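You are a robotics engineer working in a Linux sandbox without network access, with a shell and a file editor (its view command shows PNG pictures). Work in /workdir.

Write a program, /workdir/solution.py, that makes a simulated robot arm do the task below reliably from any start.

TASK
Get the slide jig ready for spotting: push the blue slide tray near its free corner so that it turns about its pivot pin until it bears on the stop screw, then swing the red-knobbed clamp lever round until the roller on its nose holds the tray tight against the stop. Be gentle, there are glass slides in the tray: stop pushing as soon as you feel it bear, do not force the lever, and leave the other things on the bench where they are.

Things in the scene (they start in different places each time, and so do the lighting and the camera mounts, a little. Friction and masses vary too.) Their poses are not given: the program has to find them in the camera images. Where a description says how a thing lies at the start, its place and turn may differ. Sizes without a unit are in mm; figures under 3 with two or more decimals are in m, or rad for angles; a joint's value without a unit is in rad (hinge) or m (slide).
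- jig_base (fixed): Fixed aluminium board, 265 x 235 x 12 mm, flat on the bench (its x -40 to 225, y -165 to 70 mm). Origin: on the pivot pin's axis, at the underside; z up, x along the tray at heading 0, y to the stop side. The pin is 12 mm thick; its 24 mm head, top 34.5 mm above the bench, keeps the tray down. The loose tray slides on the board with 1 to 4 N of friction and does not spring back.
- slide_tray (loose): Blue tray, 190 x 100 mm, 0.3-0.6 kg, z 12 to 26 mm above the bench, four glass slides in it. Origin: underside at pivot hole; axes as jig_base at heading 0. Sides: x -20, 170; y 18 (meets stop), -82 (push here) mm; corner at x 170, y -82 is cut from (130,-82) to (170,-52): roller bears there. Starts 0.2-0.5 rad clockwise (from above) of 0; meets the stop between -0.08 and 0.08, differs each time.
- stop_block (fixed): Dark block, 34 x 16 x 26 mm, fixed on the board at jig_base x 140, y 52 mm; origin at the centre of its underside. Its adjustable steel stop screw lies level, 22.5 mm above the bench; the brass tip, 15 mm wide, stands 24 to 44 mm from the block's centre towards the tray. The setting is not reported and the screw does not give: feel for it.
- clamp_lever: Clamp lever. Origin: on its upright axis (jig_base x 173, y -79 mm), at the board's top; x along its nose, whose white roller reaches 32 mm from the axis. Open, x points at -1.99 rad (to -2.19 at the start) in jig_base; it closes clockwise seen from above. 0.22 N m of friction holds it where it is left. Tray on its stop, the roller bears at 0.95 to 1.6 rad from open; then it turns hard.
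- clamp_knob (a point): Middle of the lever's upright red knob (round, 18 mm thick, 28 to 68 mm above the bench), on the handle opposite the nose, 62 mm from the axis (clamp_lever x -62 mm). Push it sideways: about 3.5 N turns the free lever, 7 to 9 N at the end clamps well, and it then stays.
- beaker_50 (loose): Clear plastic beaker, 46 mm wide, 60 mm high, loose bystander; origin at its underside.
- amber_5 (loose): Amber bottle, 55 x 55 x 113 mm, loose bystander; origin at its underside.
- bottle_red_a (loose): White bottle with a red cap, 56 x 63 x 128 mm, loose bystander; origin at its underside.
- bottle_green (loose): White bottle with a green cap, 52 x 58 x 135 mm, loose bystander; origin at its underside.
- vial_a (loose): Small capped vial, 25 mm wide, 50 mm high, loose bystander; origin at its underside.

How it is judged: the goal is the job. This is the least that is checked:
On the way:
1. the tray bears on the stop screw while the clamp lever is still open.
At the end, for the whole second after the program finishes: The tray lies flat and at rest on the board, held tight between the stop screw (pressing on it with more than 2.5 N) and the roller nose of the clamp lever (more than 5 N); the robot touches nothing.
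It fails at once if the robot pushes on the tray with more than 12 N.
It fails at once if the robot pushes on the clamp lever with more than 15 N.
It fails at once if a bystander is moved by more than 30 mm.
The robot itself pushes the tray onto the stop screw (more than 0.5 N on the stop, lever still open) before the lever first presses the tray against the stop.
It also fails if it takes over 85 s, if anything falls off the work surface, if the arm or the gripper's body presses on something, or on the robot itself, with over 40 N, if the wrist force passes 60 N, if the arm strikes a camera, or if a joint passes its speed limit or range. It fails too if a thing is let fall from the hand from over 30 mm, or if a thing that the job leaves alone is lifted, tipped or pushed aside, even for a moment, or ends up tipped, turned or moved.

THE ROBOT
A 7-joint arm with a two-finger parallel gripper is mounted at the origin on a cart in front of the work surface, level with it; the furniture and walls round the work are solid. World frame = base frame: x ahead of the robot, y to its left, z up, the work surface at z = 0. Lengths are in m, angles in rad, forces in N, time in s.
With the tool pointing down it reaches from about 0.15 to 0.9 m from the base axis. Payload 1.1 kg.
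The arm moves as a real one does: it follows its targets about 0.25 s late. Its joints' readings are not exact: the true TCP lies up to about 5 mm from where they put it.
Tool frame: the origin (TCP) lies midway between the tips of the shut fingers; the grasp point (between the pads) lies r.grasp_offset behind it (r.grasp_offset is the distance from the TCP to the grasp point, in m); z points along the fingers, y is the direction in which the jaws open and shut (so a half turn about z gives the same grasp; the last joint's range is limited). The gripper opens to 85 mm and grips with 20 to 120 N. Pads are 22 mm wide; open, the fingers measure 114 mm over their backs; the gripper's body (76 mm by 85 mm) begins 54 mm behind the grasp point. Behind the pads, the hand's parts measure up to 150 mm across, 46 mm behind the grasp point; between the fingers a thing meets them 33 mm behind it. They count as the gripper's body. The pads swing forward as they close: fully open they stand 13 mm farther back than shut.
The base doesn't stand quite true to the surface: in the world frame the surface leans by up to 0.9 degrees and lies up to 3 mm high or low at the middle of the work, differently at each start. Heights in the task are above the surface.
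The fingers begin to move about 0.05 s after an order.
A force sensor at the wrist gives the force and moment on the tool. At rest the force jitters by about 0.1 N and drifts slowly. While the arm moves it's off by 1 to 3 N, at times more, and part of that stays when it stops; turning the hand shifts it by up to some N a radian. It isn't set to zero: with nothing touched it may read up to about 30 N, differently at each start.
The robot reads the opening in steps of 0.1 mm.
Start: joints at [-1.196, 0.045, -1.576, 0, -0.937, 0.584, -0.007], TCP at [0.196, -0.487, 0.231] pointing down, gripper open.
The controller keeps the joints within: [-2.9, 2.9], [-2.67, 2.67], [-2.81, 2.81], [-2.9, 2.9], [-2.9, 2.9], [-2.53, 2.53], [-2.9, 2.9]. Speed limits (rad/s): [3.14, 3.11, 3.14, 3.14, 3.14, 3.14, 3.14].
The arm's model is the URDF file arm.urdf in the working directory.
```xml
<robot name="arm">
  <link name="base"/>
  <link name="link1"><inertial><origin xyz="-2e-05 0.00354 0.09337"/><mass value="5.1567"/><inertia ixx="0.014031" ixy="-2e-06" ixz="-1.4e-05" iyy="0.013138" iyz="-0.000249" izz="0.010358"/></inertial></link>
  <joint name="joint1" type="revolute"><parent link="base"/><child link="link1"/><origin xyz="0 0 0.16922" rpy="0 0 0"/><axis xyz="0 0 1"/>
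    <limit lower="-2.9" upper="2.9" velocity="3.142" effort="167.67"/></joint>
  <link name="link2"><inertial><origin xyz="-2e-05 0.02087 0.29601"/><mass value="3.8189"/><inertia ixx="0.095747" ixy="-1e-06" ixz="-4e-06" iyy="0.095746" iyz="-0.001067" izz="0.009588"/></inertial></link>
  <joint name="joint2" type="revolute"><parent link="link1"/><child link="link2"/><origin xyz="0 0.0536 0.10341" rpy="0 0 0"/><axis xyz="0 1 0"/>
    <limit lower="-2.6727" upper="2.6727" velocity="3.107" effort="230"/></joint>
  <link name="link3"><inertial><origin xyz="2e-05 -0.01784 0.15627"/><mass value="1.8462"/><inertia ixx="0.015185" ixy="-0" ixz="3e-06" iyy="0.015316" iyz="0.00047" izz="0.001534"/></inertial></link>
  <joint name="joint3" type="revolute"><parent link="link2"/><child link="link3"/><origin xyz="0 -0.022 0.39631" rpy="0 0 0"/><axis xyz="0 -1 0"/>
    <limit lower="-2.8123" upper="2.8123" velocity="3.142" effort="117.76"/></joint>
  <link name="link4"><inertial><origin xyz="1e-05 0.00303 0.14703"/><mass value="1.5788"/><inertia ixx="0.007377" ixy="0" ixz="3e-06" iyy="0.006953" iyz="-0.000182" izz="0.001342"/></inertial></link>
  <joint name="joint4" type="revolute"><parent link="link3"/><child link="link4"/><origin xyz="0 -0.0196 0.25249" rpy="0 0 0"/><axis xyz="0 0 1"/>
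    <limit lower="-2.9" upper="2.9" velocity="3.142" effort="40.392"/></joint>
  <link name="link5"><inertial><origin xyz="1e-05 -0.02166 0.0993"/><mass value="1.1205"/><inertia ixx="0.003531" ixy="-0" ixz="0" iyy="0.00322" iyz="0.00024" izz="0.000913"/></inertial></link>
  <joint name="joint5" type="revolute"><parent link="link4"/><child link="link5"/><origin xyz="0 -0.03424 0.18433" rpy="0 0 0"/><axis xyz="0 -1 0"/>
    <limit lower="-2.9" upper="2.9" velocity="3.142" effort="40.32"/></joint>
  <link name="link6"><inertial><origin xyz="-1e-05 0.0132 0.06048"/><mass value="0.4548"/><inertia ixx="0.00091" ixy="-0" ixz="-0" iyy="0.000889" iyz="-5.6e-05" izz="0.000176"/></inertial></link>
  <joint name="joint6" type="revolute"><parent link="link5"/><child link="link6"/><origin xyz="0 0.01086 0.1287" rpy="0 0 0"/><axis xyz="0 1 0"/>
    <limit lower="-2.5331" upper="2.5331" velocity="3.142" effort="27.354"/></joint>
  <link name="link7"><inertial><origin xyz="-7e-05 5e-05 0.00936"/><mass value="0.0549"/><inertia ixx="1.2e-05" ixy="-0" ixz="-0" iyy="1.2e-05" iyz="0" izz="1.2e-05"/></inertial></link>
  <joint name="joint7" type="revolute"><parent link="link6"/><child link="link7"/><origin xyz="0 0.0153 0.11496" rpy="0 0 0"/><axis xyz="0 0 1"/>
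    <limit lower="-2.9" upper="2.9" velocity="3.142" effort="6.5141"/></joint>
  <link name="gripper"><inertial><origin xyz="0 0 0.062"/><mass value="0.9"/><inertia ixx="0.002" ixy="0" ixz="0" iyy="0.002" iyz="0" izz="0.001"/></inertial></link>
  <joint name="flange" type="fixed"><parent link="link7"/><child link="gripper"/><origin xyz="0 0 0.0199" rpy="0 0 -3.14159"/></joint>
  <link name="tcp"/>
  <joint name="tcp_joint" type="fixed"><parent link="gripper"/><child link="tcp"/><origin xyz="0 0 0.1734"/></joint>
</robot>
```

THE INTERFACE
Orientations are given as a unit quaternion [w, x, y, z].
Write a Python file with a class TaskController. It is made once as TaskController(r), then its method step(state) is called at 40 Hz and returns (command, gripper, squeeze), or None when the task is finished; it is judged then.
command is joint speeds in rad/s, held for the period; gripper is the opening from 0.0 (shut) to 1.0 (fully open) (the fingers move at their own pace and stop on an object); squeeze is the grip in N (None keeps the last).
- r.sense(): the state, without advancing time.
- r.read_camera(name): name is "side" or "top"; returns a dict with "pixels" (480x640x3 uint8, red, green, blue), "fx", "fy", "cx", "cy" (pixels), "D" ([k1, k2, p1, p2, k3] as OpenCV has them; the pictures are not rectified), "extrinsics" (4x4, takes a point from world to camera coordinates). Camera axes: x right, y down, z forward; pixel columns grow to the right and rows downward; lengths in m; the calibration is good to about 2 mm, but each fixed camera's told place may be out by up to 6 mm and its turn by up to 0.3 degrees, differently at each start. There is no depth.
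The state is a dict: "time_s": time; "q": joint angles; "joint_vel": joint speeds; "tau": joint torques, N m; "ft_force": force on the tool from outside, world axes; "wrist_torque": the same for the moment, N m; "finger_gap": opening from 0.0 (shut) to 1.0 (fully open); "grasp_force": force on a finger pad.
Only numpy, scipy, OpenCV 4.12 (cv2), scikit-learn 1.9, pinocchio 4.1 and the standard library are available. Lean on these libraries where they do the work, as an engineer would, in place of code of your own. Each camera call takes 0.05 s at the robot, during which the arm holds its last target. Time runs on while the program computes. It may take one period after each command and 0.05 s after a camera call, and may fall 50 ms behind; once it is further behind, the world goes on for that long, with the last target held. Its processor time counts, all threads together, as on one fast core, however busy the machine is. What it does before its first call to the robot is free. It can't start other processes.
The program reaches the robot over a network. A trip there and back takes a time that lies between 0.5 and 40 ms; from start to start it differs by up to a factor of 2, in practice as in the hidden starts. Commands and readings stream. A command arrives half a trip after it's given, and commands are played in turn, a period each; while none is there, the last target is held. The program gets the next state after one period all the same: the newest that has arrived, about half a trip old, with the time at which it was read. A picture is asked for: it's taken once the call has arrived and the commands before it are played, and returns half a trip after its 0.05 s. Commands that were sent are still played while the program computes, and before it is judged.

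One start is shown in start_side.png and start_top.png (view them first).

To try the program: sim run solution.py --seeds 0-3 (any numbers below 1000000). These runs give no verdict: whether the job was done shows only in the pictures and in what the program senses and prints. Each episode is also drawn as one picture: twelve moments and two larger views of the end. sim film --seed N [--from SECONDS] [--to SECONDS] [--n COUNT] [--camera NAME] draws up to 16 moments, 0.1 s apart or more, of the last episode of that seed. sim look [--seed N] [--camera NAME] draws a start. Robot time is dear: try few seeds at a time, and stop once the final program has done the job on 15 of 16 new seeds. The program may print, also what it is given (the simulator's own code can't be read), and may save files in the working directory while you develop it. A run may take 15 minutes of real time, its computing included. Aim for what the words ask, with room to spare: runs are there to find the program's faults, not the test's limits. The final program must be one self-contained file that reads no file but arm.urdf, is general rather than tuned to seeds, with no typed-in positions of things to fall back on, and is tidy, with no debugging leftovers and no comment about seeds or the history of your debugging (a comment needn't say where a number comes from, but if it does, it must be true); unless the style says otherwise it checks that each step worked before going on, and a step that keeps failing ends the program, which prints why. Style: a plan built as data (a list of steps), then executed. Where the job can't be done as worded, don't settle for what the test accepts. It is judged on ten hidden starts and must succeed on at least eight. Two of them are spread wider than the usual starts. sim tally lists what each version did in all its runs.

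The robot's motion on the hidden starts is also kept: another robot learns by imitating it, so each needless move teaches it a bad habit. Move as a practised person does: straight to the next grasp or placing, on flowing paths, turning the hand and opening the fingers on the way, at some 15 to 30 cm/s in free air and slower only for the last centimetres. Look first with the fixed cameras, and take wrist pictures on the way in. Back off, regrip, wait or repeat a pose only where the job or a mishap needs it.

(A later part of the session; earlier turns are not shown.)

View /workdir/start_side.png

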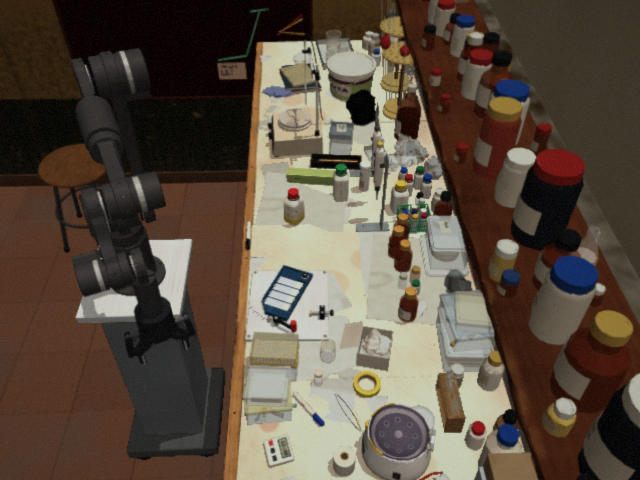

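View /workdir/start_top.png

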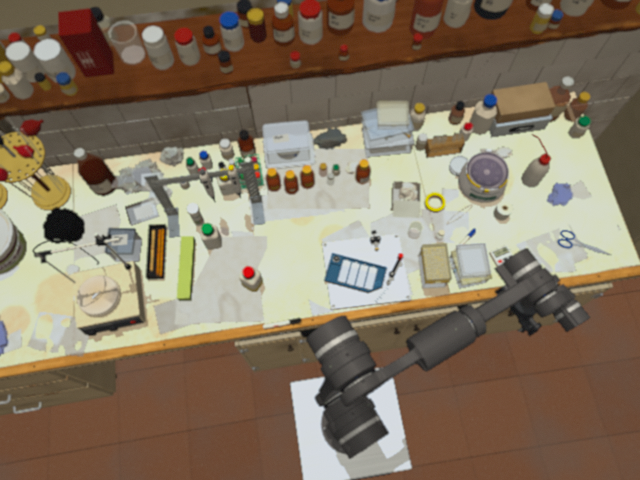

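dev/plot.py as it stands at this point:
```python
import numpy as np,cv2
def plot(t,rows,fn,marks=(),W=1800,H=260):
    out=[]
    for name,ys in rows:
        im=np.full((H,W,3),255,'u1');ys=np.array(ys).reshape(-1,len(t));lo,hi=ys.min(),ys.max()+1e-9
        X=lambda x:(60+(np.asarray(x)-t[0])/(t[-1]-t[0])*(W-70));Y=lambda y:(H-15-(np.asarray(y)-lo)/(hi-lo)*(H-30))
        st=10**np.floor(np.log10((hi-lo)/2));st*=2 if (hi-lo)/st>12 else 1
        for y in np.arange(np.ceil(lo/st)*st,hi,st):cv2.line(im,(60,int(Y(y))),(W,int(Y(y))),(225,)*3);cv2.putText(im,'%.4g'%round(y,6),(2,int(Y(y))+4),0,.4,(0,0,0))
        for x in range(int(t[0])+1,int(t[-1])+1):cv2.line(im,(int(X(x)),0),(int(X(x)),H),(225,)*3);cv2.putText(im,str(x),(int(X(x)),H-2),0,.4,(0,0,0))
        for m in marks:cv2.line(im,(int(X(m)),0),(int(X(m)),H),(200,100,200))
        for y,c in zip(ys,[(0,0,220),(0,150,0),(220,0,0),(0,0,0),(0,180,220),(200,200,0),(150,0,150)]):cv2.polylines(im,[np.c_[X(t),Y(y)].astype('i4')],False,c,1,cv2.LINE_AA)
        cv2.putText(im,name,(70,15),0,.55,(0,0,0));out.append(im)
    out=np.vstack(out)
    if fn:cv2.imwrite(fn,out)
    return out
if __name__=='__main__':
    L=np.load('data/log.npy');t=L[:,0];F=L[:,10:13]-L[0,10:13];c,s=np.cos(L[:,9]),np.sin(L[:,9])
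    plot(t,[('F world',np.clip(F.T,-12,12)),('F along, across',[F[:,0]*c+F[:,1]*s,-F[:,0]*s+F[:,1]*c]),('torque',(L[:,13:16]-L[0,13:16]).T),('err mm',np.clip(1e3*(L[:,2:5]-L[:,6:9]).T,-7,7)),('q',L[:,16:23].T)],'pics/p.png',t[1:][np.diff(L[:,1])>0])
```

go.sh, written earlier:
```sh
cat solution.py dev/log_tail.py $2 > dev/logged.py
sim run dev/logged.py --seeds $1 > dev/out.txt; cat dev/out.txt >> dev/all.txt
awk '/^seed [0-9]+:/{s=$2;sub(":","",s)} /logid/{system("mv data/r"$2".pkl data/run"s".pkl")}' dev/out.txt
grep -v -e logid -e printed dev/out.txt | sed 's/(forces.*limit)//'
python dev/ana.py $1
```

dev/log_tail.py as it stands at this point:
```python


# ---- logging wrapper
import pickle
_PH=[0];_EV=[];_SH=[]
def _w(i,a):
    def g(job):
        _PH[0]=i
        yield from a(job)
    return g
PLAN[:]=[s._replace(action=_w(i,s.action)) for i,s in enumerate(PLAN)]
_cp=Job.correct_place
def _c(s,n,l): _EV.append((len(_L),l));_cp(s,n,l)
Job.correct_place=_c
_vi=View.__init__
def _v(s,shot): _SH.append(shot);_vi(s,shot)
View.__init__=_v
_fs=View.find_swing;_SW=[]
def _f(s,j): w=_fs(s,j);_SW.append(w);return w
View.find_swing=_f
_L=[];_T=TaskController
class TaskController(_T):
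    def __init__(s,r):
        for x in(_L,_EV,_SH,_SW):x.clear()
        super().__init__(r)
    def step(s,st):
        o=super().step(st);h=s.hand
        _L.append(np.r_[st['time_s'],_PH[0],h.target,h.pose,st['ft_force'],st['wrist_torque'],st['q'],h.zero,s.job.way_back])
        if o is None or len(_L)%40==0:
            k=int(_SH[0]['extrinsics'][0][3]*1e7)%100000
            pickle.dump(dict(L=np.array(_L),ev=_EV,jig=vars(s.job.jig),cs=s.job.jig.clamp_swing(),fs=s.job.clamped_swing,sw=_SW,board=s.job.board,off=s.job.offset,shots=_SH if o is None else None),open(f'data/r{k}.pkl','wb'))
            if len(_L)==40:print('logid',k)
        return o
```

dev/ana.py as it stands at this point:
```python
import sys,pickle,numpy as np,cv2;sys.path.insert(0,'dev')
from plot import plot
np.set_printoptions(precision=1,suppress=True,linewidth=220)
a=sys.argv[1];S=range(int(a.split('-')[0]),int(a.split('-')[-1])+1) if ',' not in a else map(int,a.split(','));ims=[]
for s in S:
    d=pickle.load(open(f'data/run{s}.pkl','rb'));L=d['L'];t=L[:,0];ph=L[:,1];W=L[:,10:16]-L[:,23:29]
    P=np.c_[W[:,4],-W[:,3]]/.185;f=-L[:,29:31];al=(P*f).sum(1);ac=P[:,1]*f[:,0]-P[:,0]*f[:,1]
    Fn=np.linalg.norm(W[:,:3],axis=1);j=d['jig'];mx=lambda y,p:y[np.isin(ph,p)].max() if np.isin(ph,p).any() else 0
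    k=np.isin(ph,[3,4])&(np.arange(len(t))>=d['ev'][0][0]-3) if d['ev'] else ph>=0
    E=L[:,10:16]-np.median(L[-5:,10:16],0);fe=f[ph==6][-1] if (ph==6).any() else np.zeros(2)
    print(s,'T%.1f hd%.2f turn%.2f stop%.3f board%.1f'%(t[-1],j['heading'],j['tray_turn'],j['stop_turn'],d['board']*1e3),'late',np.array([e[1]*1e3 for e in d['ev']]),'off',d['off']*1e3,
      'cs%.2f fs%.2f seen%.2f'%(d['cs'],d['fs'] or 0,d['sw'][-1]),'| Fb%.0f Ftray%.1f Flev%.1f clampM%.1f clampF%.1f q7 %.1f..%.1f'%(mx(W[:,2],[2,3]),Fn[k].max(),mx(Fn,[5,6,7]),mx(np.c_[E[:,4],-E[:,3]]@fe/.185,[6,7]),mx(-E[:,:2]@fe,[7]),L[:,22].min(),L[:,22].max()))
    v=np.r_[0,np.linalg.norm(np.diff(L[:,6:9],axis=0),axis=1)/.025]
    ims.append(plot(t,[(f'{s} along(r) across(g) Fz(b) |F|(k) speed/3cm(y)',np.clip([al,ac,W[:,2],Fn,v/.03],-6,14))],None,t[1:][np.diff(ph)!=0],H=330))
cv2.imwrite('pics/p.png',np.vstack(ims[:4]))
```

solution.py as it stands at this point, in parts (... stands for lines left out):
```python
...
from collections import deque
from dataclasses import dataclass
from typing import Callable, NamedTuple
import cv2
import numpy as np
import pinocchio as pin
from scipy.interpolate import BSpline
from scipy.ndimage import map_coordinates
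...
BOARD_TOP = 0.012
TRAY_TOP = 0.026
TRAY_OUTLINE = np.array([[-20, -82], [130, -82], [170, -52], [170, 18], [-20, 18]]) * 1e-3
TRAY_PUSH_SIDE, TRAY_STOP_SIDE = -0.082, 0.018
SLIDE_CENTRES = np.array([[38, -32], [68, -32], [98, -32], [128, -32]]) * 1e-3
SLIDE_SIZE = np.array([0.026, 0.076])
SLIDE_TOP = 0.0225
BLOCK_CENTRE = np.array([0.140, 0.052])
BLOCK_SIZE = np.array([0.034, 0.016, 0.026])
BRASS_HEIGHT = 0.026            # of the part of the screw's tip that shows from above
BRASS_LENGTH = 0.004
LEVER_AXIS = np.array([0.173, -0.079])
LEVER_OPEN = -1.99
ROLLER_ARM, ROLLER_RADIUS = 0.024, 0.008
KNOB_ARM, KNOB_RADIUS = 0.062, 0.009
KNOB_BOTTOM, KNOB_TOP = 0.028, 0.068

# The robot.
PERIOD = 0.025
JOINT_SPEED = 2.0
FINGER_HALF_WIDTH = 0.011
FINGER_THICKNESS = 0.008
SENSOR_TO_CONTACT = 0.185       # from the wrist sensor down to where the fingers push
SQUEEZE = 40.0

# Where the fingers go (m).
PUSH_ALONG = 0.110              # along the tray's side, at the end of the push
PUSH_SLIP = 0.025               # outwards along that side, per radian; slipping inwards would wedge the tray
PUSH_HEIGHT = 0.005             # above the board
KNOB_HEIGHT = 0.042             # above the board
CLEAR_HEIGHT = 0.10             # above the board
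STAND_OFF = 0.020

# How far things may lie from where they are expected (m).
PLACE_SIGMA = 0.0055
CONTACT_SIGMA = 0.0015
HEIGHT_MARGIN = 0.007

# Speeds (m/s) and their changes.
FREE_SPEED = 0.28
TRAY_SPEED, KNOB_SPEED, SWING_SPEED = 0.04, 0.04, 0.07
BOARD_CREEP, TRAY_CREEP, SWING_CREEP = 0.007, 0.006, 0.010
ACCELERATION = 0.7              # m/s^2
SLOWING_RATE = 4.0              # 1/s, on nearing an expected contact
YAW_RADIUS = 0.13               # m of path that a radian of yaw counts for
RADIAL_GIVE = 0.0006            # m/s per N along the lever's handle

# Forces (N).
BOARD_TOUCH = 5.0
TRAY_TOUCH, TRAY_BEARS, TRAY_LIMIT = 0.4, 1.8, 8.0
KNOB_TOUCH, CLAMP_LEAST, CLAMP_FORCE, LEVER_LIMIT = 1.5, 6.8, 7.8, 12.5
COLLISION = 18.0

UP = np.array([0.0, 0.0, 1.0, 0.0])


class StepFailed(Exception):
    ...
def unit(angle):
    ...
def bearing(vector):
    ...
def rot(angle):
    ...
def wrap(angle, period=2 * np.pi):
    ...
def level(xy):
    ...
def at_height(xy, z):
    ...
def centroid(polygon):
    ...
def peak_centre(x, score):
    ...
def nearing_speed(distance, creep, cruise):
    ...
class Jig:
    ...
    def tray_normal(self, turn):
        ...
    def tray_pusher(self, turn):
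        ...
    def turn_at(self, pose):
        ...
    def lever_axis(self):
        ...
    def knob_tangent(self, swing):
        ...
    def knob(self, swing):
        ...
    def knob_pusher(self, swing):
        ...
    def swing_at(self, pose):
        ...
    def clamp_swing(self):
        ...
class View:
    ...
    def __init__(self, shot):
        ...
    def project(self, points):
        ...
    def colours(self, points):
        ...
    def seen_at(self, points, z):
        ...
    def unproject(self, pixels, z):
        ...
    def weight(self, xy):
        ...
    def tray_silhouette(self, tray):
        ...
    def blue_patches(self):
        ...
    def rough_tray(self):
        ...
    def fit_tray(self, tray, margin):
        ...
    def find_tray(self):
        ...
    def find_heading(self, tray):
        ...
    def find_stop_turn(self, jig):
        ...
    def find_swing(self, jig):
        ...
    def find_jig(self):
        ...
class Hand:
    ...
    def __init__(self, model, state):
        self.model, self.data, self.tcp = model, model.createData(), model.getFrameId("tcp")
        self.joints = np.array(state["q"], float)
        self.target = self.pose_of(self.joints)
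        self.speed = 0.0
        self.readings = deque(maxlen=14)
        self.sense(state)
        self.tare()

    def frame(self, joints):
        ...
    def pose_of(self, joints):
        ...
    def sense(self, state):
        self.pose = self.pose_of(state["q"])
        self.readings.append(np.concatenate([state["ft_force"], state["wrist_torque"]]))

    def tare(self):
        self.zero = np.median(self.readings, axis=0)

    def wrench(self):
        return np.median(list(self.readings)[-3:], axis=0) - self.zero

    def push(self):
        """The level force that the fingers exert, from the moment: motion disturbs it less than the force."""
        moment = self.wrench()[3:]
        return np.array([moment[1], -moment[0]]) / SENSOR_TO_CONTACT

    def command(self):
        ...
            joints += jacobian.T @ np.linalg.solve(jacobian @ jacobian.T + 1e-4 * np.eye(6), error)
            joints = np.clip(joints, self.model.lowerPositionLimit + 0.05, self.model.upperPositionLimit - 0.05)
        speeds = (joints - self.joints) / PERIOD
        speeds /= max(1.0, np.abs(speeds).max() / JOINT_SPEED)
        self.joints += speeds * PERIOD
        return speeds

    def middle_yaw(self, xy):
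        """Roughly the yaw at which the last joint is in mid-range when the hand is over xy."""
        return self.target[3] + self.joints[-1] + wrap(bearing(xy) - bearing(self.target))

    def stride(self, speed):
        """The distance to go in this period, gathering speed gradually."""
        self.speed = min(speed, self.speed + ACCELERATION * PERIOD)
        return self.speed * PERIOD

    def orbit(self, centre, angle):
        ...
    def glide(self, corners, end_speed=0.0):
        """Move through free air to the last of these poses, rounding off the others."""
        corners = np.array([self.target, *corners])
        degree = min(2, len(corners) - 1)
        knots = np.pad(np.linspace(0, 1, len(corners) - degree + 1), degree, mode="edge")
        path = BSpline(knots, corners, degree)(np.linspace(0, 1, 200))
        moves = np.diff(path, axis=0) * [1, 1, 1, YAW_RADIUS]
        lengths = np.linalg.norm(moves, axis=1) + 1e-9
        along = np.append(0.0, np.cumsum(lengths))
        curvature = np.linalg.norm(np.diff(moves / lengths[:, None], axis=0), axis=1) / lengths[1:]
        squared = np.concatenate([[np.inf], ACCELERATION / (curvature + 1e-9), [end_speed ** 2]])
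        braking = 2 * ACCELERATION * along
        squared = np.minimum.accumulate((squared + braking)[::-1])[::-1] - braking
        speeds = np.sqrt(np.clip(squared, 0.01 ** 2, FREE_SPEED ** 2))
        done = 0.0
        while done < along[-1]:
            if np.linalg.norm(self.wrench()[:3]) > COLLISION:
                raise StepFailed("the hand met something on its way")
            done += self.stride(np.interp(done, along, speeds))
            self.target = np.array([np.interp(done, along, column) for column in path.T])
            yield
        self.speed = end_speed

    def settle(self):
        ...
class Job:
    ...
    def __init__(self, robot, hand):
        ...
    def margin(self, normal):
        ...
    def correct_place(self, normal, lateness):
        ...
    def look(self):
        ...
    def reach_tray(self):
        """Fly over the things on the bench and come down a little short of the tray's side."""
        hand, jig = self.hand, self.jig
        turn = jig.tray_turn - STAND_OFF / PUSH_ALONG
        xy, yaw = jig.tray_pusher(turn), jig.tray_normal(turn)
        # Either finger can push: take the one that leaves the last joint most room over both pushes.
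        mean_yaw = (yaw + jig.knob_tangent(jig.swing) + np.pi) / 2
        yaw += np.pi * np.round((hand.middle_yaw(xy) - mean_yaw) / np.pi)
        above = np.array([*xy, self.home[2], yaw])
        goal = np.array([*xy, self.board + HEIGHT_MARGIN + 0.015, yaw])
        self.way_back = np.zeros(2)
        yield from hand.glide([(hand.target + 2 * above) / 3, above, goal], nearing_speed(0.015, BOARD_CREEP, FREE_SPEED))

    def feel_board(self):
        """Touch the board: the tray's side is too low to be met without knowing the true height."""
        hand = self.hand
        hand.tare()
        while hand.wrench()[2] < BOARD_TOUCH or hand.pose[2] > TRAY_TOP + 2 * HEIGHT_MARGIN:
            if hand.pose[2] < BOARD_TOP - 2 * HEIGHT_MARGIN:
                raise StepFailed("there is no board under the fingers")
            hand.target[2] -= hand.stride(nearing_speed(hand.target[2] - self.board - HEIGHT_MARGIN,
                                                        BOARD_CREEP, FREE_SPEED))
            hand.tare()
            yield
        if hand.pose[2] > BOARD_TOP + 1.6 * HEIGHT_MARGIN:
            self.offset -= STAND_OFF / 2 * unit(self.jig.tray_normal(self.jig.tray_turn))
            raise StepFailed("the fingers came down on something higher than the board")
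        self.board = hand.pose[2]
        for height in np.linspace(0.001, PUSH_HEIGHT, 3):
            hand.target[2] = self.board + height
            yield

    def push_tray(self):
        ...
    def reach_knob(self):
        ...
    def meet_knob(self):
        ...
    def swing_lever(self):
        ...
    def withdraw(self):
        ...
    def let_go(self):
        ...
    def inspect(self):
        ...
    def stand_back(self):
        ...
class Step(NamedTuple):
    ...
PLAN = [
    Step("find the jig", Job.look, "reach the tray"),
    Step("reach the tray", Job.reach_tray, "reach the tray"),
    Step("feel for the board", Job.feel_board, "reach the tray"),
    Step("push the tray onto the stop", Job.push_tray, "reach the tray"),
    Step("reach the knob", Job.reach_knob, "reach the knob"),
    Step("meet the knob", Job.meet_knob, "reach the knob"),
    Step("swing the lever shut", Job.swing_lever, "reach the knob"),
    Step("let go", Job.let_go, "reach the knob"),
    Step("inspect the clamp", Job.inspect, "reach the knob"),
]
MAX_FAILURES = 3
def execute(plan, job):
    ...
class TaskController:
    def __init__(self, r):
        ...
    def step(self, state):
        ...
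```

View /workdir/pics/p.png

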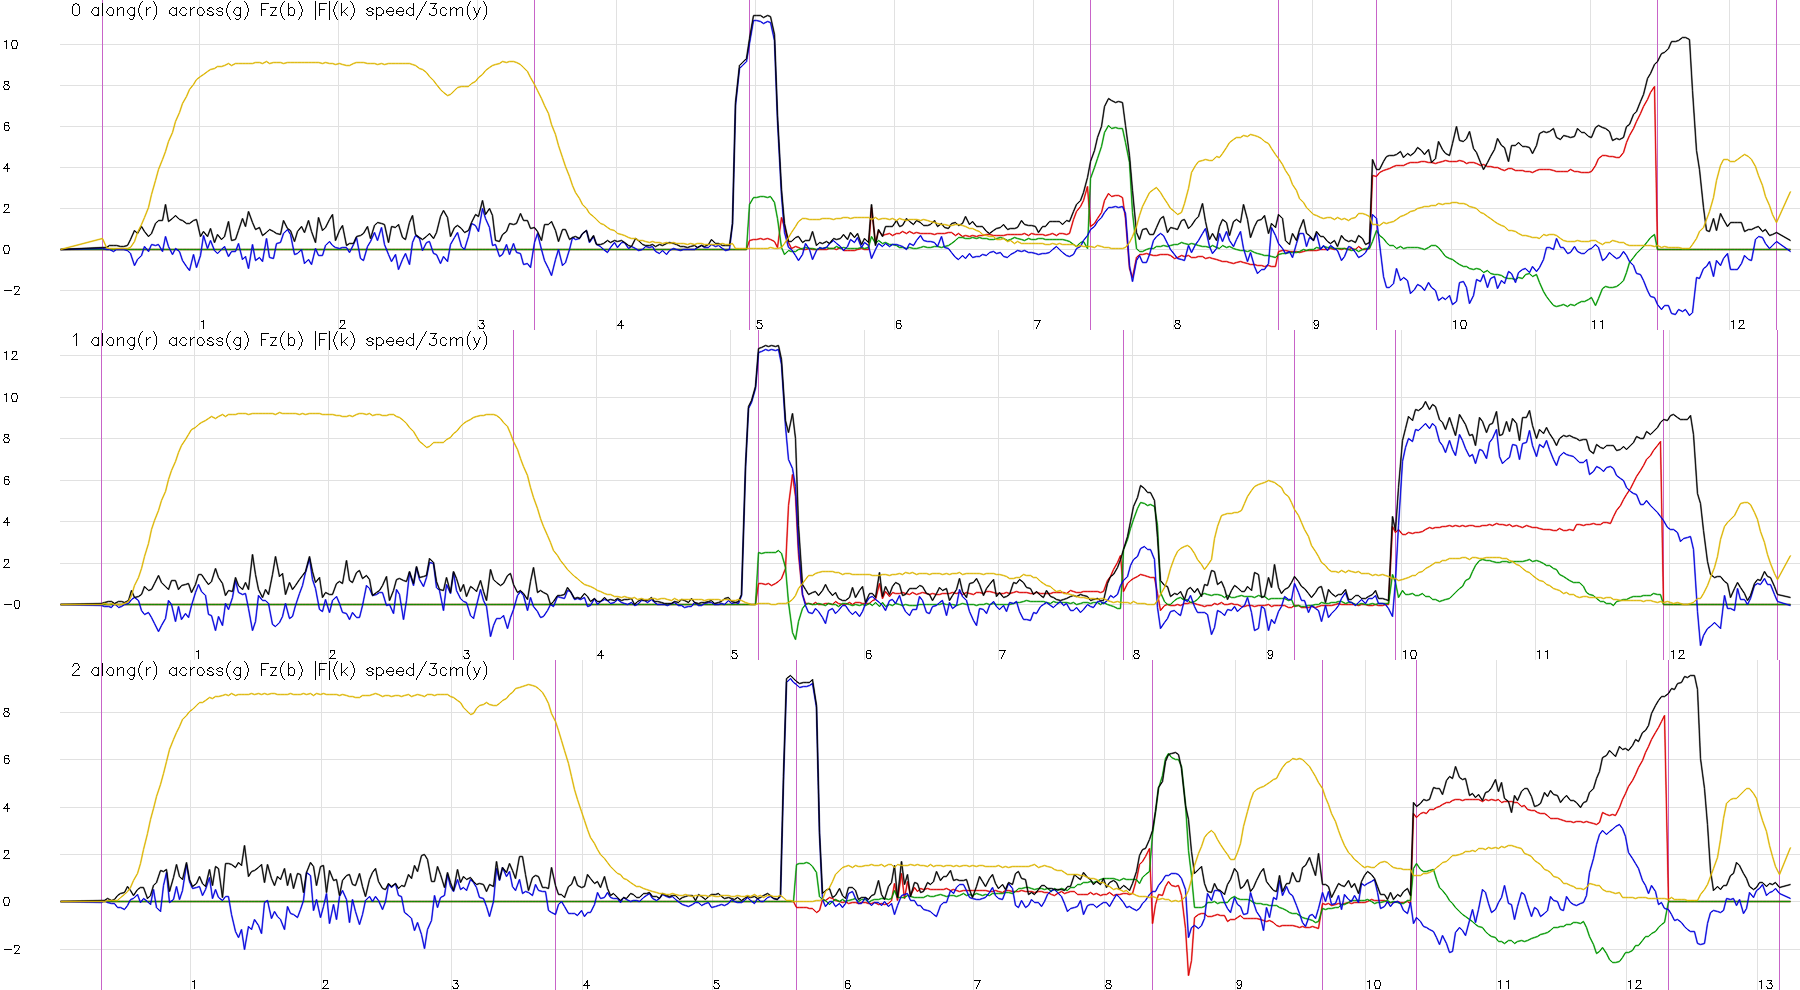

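```bash
cd /workdir; python - <<'E'
import sys,pickle,numpy as np,cv2;sys.path.insert(0,'dev')
from plot import plot
np.set_printoptions(precision=2,suppress=True,linewidth=220)
ims=[];Z=[]
for s in range(3):
    d=pickle.load(open(f'data/run{s}.pkl','rb'));L=d['L'];t=L[:,0];ph=L[:,1];y=np.unwrap(L[:,9]);M=(L[:,14]-1j*L[:,13])/.185
    k=(ph<=2)&(t<t[ph==2][-1]-.3)
    for nm,A in(('lin',np.c_[y*0+1,y]),('rot',np.c_[y*0+1,np.exp(1j*y)]),('cs',np.c_[y*0+1,np.cos(y),np.sin(y)])):
        c=np.linalg.lstsq(A[k],M[k],rcond=None)[0];R=M-A@c;i=d['ev'][2][0]
        print(s,nm,c,R[k].std().round(3),R[i-15:i-4].mean().round(2),R[-6:].mean().round(2))
    ims.append(plot(t,[('raw (r,g) resid (b,k) yaw',np.clip([(M-M[0]).real,(M-M[0]).imag,R.real,R.imag,(y-y[0])/2],-2,2))],None,t[1:][np.diff(ph)!=0],H=330))
    for e in d['ev']:
        i=e[0];print(np.abs(M[i-8:i+8]-M[i-14:i-9].mean()))
    Z.append(np.vstack([cv2.resize(sh['pixels'][190:330,250:410,::-1],None,fx=3.75,fy=3.75,interpolation=cv2.INTER_CUBIC) for sh in d['shots'][2:3]]))
cv2.imwrite('pics/p.png',np.vstack(ims+[np.hstack(Z)]))
E
```

View /workdir/pics/p.png

```text
0 lin [1.43+0.52j 0.49+0.73j] 0.09 (-0.55-0.08j) (-0.03-0.06j)
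0 rot [-0.9 -1.43j -0.84+0.37j] 0.077 (-0.11-0.19j) (-0.1-0.02j)
0 cs [-0.73-1.15j -0.66+0.67j -0.39-0.9j ] 0.075 (-0.19-0.34j) (-0.08+0j)
[0.06 0.06 0.04 0.03 0.04 0.05 2.12 0.32 0.97 0.7  0.77 0.79 0.7  0.77 0.76 0.86]
[0.04 0.06 0.13 0.78 1.18 1.4  1.67 2.38 2.97 3.52 4.03 4.66 5.56 6.03 5.81 5.86]
[0.06 0.1  0.05 0.15 0.03 0.04 0.02 3.59 3.63 3.81 3.85 3.88 3.95 4.05 4.06 4.09]
1 lin [1.1 +0.13j 0.39+0.07j] 0.086 (-0.13+0.02j) (-0.03-0.04j)
1 rot [-0.18+0.31j -0.08+0.4j ] 0.083 (-0-0.2j) (-0.04-0.02j)
1 cs [ 0.4 +1.01j  0.53+1.13j -0.42-0.11j] 0.079 (-0.37-0.66j) (-0.01+0.01j)
[0.06 0.04 0.04 0.06 0.15 0.22 0.97 0.29 0.61 0.33 0.56 0.5  0.49 0.55 0.51 0.45]
[0.05 0.05 0.02 0.54 0.75 1.09 1.43 1.78 2.13 2.73 3.23 3.7  4.25 4.53 4.46 4.37]
[0.03 0.06 0.02 0.02 0.04 0.05 0.03 4.03 3.64 3.66 3.43 3.4  3.5  3.47 3.5  3.53]
2 lin [1.3 -1.33j 0.86-0.25j] 0.197 (-1.32+2.11j) (-0.1+0.7j)
2 rot [0.03-0.16j 1.02-0.15j] 0.076 (-0.13+0.09j) (-0.03+0.08j)
2 cs [0.01-0.07j 1.01-0.13j 0.13+1.15j] 0.073 (-0.09-0.12j) (-0.01+0.01j)
[0.03 0.07 0.09 0.08 0.05 0.1  0.91 0.13 1.24 0.21 0.92 0.35 0.65 0.49 0.61 0.58]
[0.05 0.02 0.04 0.62 1.26 1.39 1.58 1.96 2.36 3.43 4.46 4.99 5.76 6.02 5.84 5.73]
[0.11 0.13 0.09 0.12 0.11 0.13 0.17 3.94 3.85 3.92 3.91 3.87 4.04 4.04 4.03 3.98]
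```

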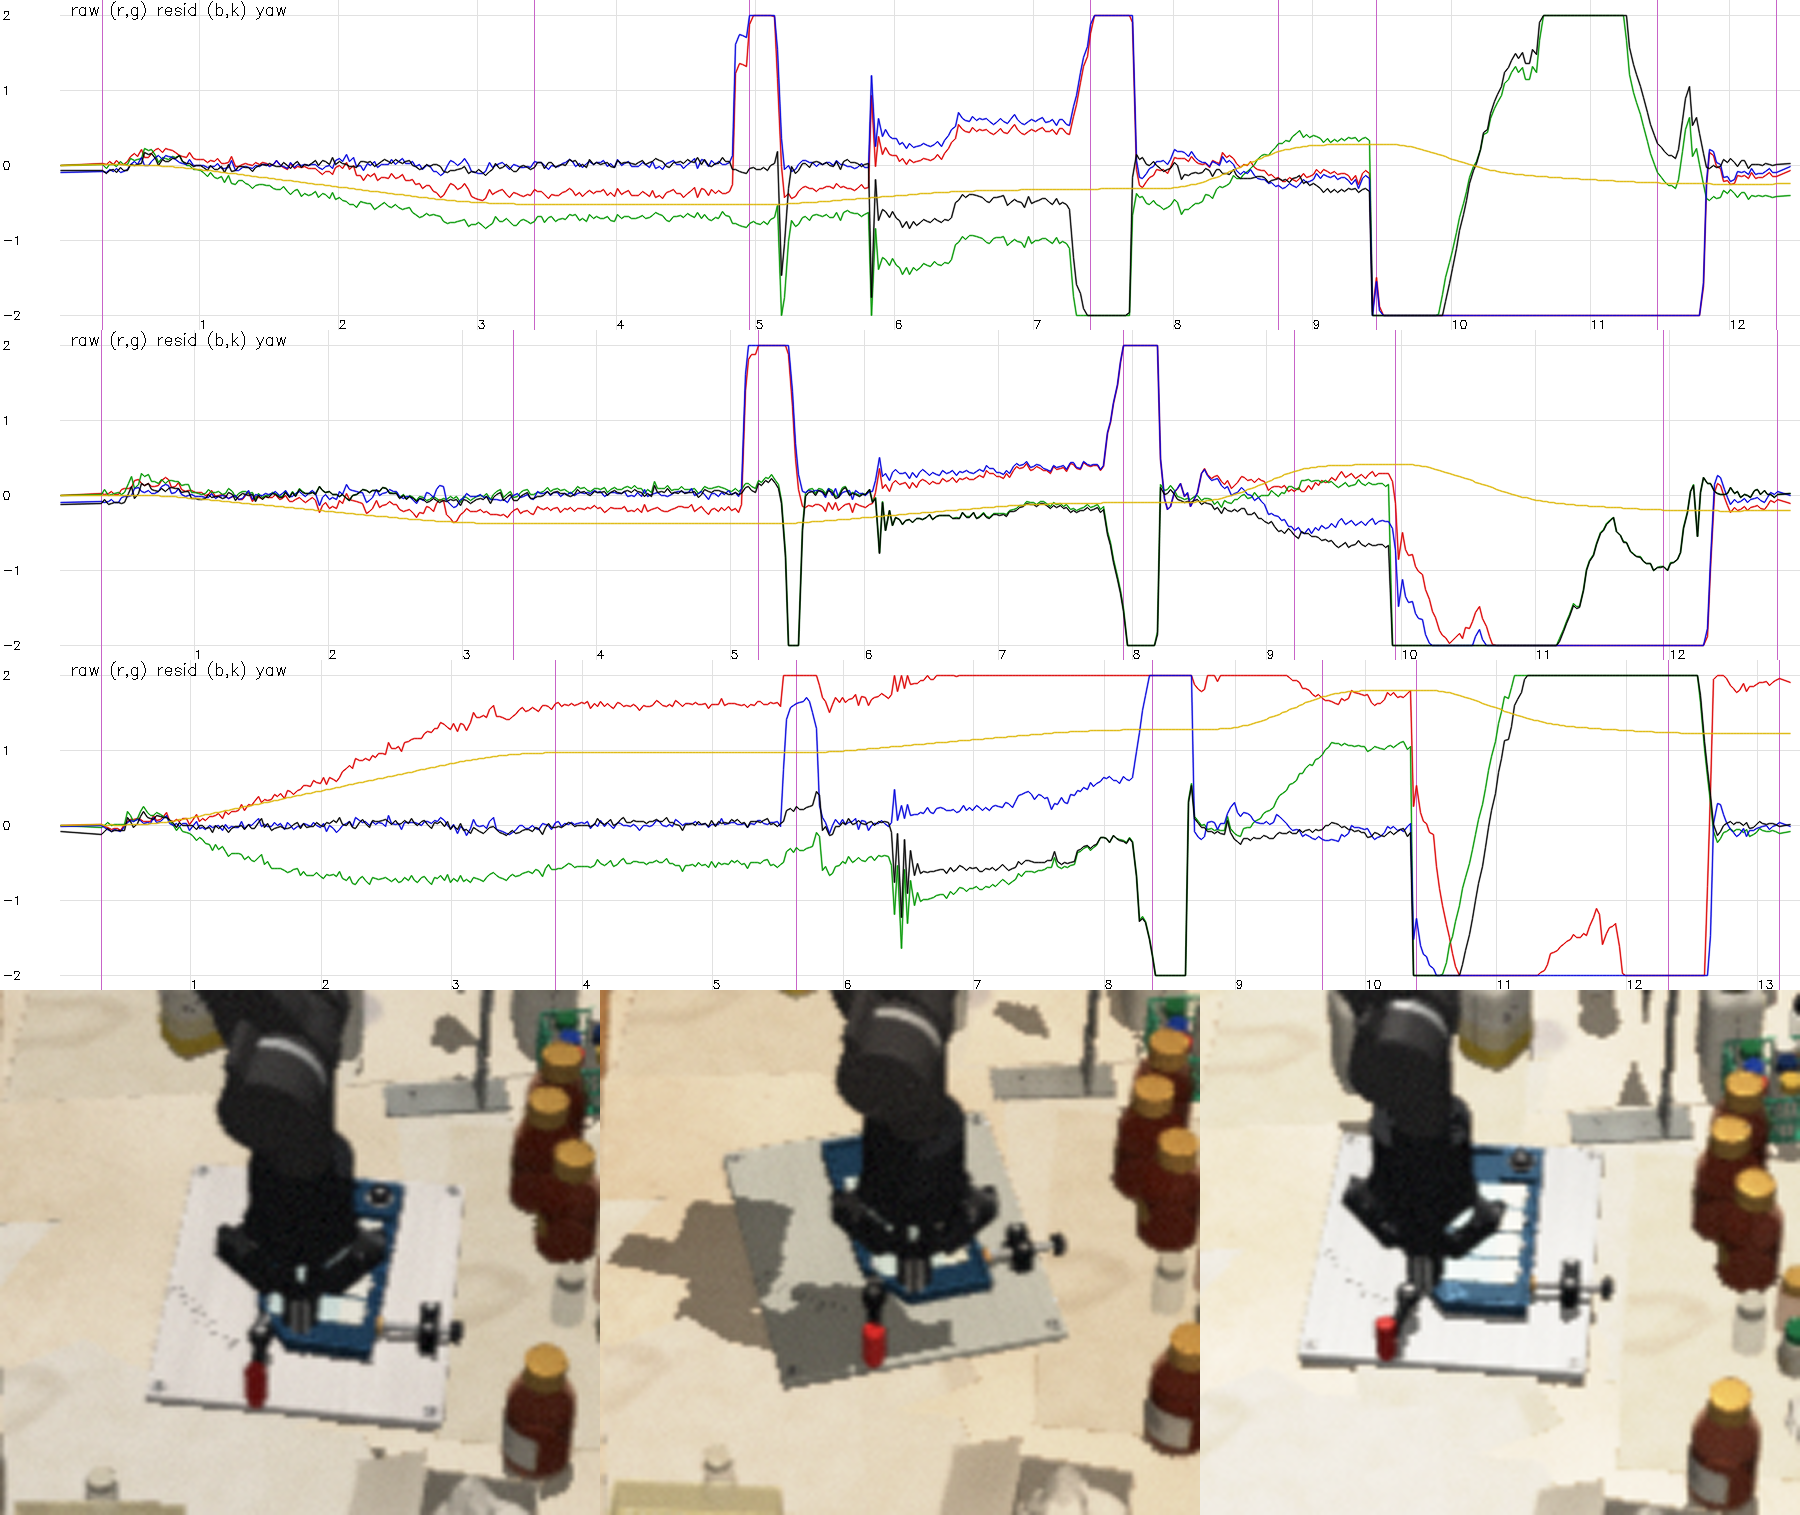

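```bash
cd /workdir; cat > dev/ed.py <<'E'
def edit(*pairs,fn='solution.py'):
    s=open(fn).read()
    for a,b in pairs:
        assert s.count(a)==1,(s.count(a),a)
        s=s.replace(a,b)
    open(fn,'w').write(s)
E
python - <<'E'
import sys;sys.path.insert(0,'dev')
from ed import edit
edit(('''        self.readings = deque(maxlen=14)
''','''        self.readings = deque(maxlen=14)            # rows of force, moment and the jaw axis
        self.zeros = []                             # such rows, with nothing touched
'''),
('''state["wrist_torque"]]))''','''state["wrist_torque"], unit(self.pose[3])]))'''),
('''        self.zero = np.median(self.readings, axis=0)

    def wrench(self):
        return np.median(list(self.readings)[-3:], axis=0) - self.zero
''','''        """Zero the sensor, and learn the part of its level moment that turns with the hand (a complex factor)."""
        self.zeros.append(np.median(self.readings, axis=0))
        changes = self.zeros - np.mean(self.zeros, axis=0)
        moments, axes = changes[:, 3:5] @ [1, 1j], changes[:, 6:] @ [1, 1j]
        self.turning_moment = np.vdot(axes, moments) / (np.vdot(axes, axes) + 0.05)

    def change(self):
        return np.median(list(self.readings)[-3:], axis=0) - self.zeros[-1]

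    def force(self):
        """The force on the hand from outside."""
        return self.change()[:3]
'''),
('''        moment = self.wrench()[3:]
        return np.array([moment[1], -moment[0]]) / SENSOR_TO_CONTACT''','''        change = self.change()
        moment = complex(*change[3:5]) - self.turning_moment * complex(*change[6:])
        return np.array([moment.imag, -moment.real]) / SENSOR_TO_CONTACT'''),
('''        done = 0.0
''','''        done, force_limit = 0.0, np.linalg.norm(self.force()) + COLLISION
'''),
("np.linalg.norm(self.wrench()[:3]) > COLLISION","np.linalg.norm(self.force()) > force_limit"),
("hand.wrench()[2]","hand.force()[2]"),
('''    def middle_yaw(self, xy):
        """Roughly the yaw at which the last joint is in mid-range when the hand is over xy."""
        return self.target[3] + self.joints[-1] + wrap(bearing(xy) - bearing(self.target))
''','''    def last_joint(self, xy, yaw):
        """Roughly the angle of the last joint when the hand is over xy at this yaw."""
        return self.joints[-1] + wrap(bearing(xy) - bearing(self.target)) - (yaw - self.target[3])
'''),
('''        # Either finger can push: take the one that leaves the last joint most room over both pushes.
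        mean_yaw = (yaw + jig.knob_tangent(jig.swing) + np.pi) / 2
        yaw += np.pi * np.round((hand.middle_yaw(xy) - mean_yaw) / np.pi)
''','''        # Either finger can push: take the shorter turn, if it leaves the last joint room for both pushes.
        to_knob = jig.knob_tangent(jig.swing) + np.pi - yaw
        yaw = hand.target[3] + wrap(yaw - hand.target[3], np.pi)
        yaw = min(yaw + np.pi * np.array([0, 1, -1]), key=lambda choice: max(
            LAST_JOINT_RANGE, abs(hand.last_joint(xy, choice)), abs(hand.last_joint(jig.knob(jig.swing), choice + to_knob))))
'''),
("JOINT_SPEED = 2.0\n","JOINT_SPEED = 2.0\nLAST_JOINT_RANGE = 2.65\n"),
("np.linspace(0.001, PUSH_HEIGHT, 3):\n            hand.target[2] = self.board + height","PUSH_HEIGHT * np.sin(np.linspace(0.1, np.pi / 2, 7)):\n            hand.target[2] = self.board + height"),
("0.007, 0.006, 0.010","0.008, 0.005, 0.010"),("0.4, 1.8, 8.0","0.35, 1.5, 8.0"),
("KNOB_HEIGHT = 0.042","KNOB_HEIGHT = 0.046"),
)
edit(("h.zero,s.job","h.zeros[-1][:6]+np.r_[0,0,0,(lambda m:(m.real,m.imag))(h.turning_moment*complex(*h.change()[6:])),0],s.job"),fn='dev/log_tail.py')
edit(("f=-L[:,29:31];","f=-L[:,29:31].copy();f[ph==4]=f[ph==3][-1];f[ph>=7]=f[ph<=6][-1];"),fn='dev/ana.py')
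E
bash dev/go.sh 1; cp pics/p.png pics/p1.png; echo "KNOB_HEIGHT=0.037" > dev/x.py; bash dev/go.sh 3 dev/x.py; python dev/ana.py 1,3 >/dev/null
```

View /workdir/pics/p.png

```text
seed 1: ran (14.46 s, 0.17 s of it while the program computed)
  peaks : {'wrist_N': 12.13, 'joint_speed': 0.49}
    The tray is clamped against its stop.
seed 1 drawn, picture: /workdir/pics/film_21_1.png
1 run
1 T13.2 hd-1.41 turn-0.37 stop0.034 board13.1 late [ 0.8 -4.5  1.4] off [-1.5 -7.3] cs1.35 fs1.26 seen1.33 | Fb12 Ftray4.7 Flev10.3 clampM8.4 clampF8.8 q7 -0.0..2.0
seed 3: ran (16.12 s, 0.17 s of it while the program computed)
  peaks : {'wrist_N': 20.32, 'joint_speed': 0.52}
    The tray is clamped against its stop.
seed 3 drawn, picture: /workdir/pics/film_22_3.png
1 run
3 T14.8 hd-1.54 turn-0.45 stop0.015 board7.6 late [-8.8  1.5 -4.9] off [-4.9  9.5] cs1.27 fs1.20 seen1.29 | Fb20 Ftray4.6 Flev10.7 clampM9.1 clampF8.8 q7 -0.0..2.3
```

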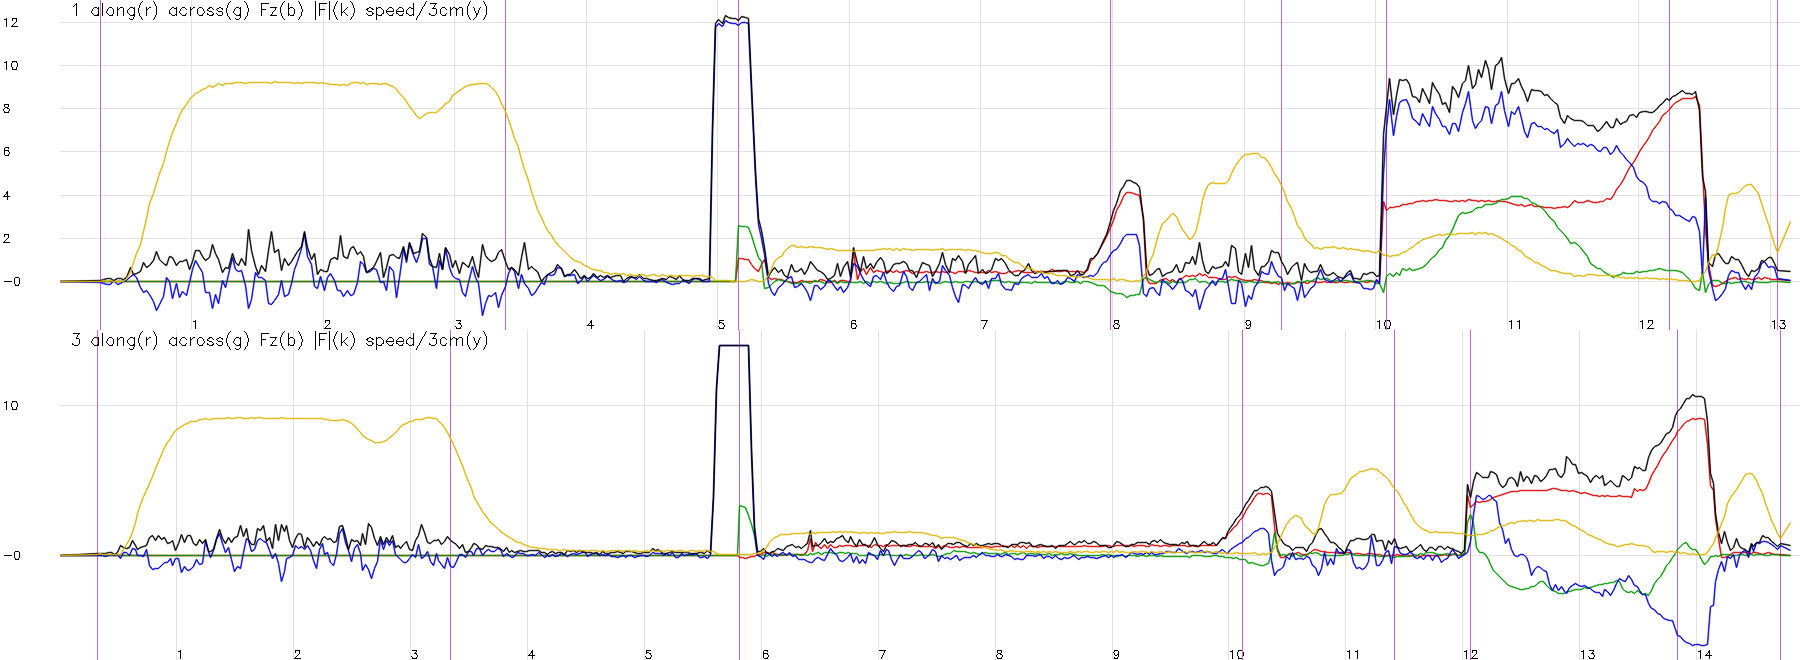

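```bash
cd /workdir; sed -i 's/KNOB_HEIGHT = 0.046/KNOB_HEIGHT = 0.036/' solution.py; bash dev/go.sh 1; bash dev/go.sh 4-6;python dev/ana.py 1,4,5,6 >/dev/null
```

View /workdir/pics/p.png

```text
seed 1: ran (13.83 s, 0.17 s of it while the program computed)
  peaks : {'wrist_N': 12.13, 'joint_speed': 0.49}
    The tray is clamped against its stop.
seed 1 drawn, picture: /workdir/pics/film_23_1.png
1 run
1 T12.5 hd-1.41 turn-0.37 stop0.034 board13.1 late [ 0.8 -4.5 -2.7] off [-1.4 -3.6] cs1.35 fs1.22 seen1.33 | Fb12 Ftray4.7 Flev9.5 clampM9.1 clampF9.4 q7 -0.0..2.0
seed 4: ran (14.82 s, 0.17 s of it while the program computed)
  peaks : {'wrist_N': 13.81, 'joint_speed': 0.49}
    The tray is clamped against its stop.
seed 5: ran (15.5 s, 0.14 s of it while the program computed)
  peaks : {'wrist_N': 13.94, 'joint_speed': 0.48}
    The tray is clamped against its stop.
seed 6: ran (14.19 s, 0.12 s of it while the program computed)
  peaks : {'wrist_N': 18.99, 'joint_speed': 0.51}
    The tray is clamped against its stop.
seed 4 drawn, picture: /workdir/pics/film_26_4.png
seed 5 drawn, picture: /workdir/pics/film_26_5.png
seed 6 drawn, picture: /workdir/pics/film_26_6.png
3 run
4 T13.5 hd-1.74 turn-0.45 stop0.016 board15.9 late [ 5.5 -1.4 -5.3] off [4.8 0.2] cs1.27 fs1.20 seen1.31 | Fb14 Ftray5.1 Flev9.4 clampM8.8 clampF9.7 q7 -0.0..2.4
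5 T14.2 hd-1.66 turn-0.48 stop0.013 board12.2 late [ 2.5 -1.7 -6.2] off [2.4 2.1] cs1.26 fs1.22 seen1.31 | Fb14 Ftray5.8 Flev10.7 clampM8.9 clampF9.1 q7 -0.0..2.5
6 T12.9 hd-1.63 turn-0.40 stop0.084 board15.9 late [-9.2 -3.4 -2.1] off [-9.5  2.6] cs1.60 fs1.45 seen1.62 | Fb19 Ftray4.4 Flev8.8 clampM7.9 clampF8.4 q7 -0.0..2.2
```

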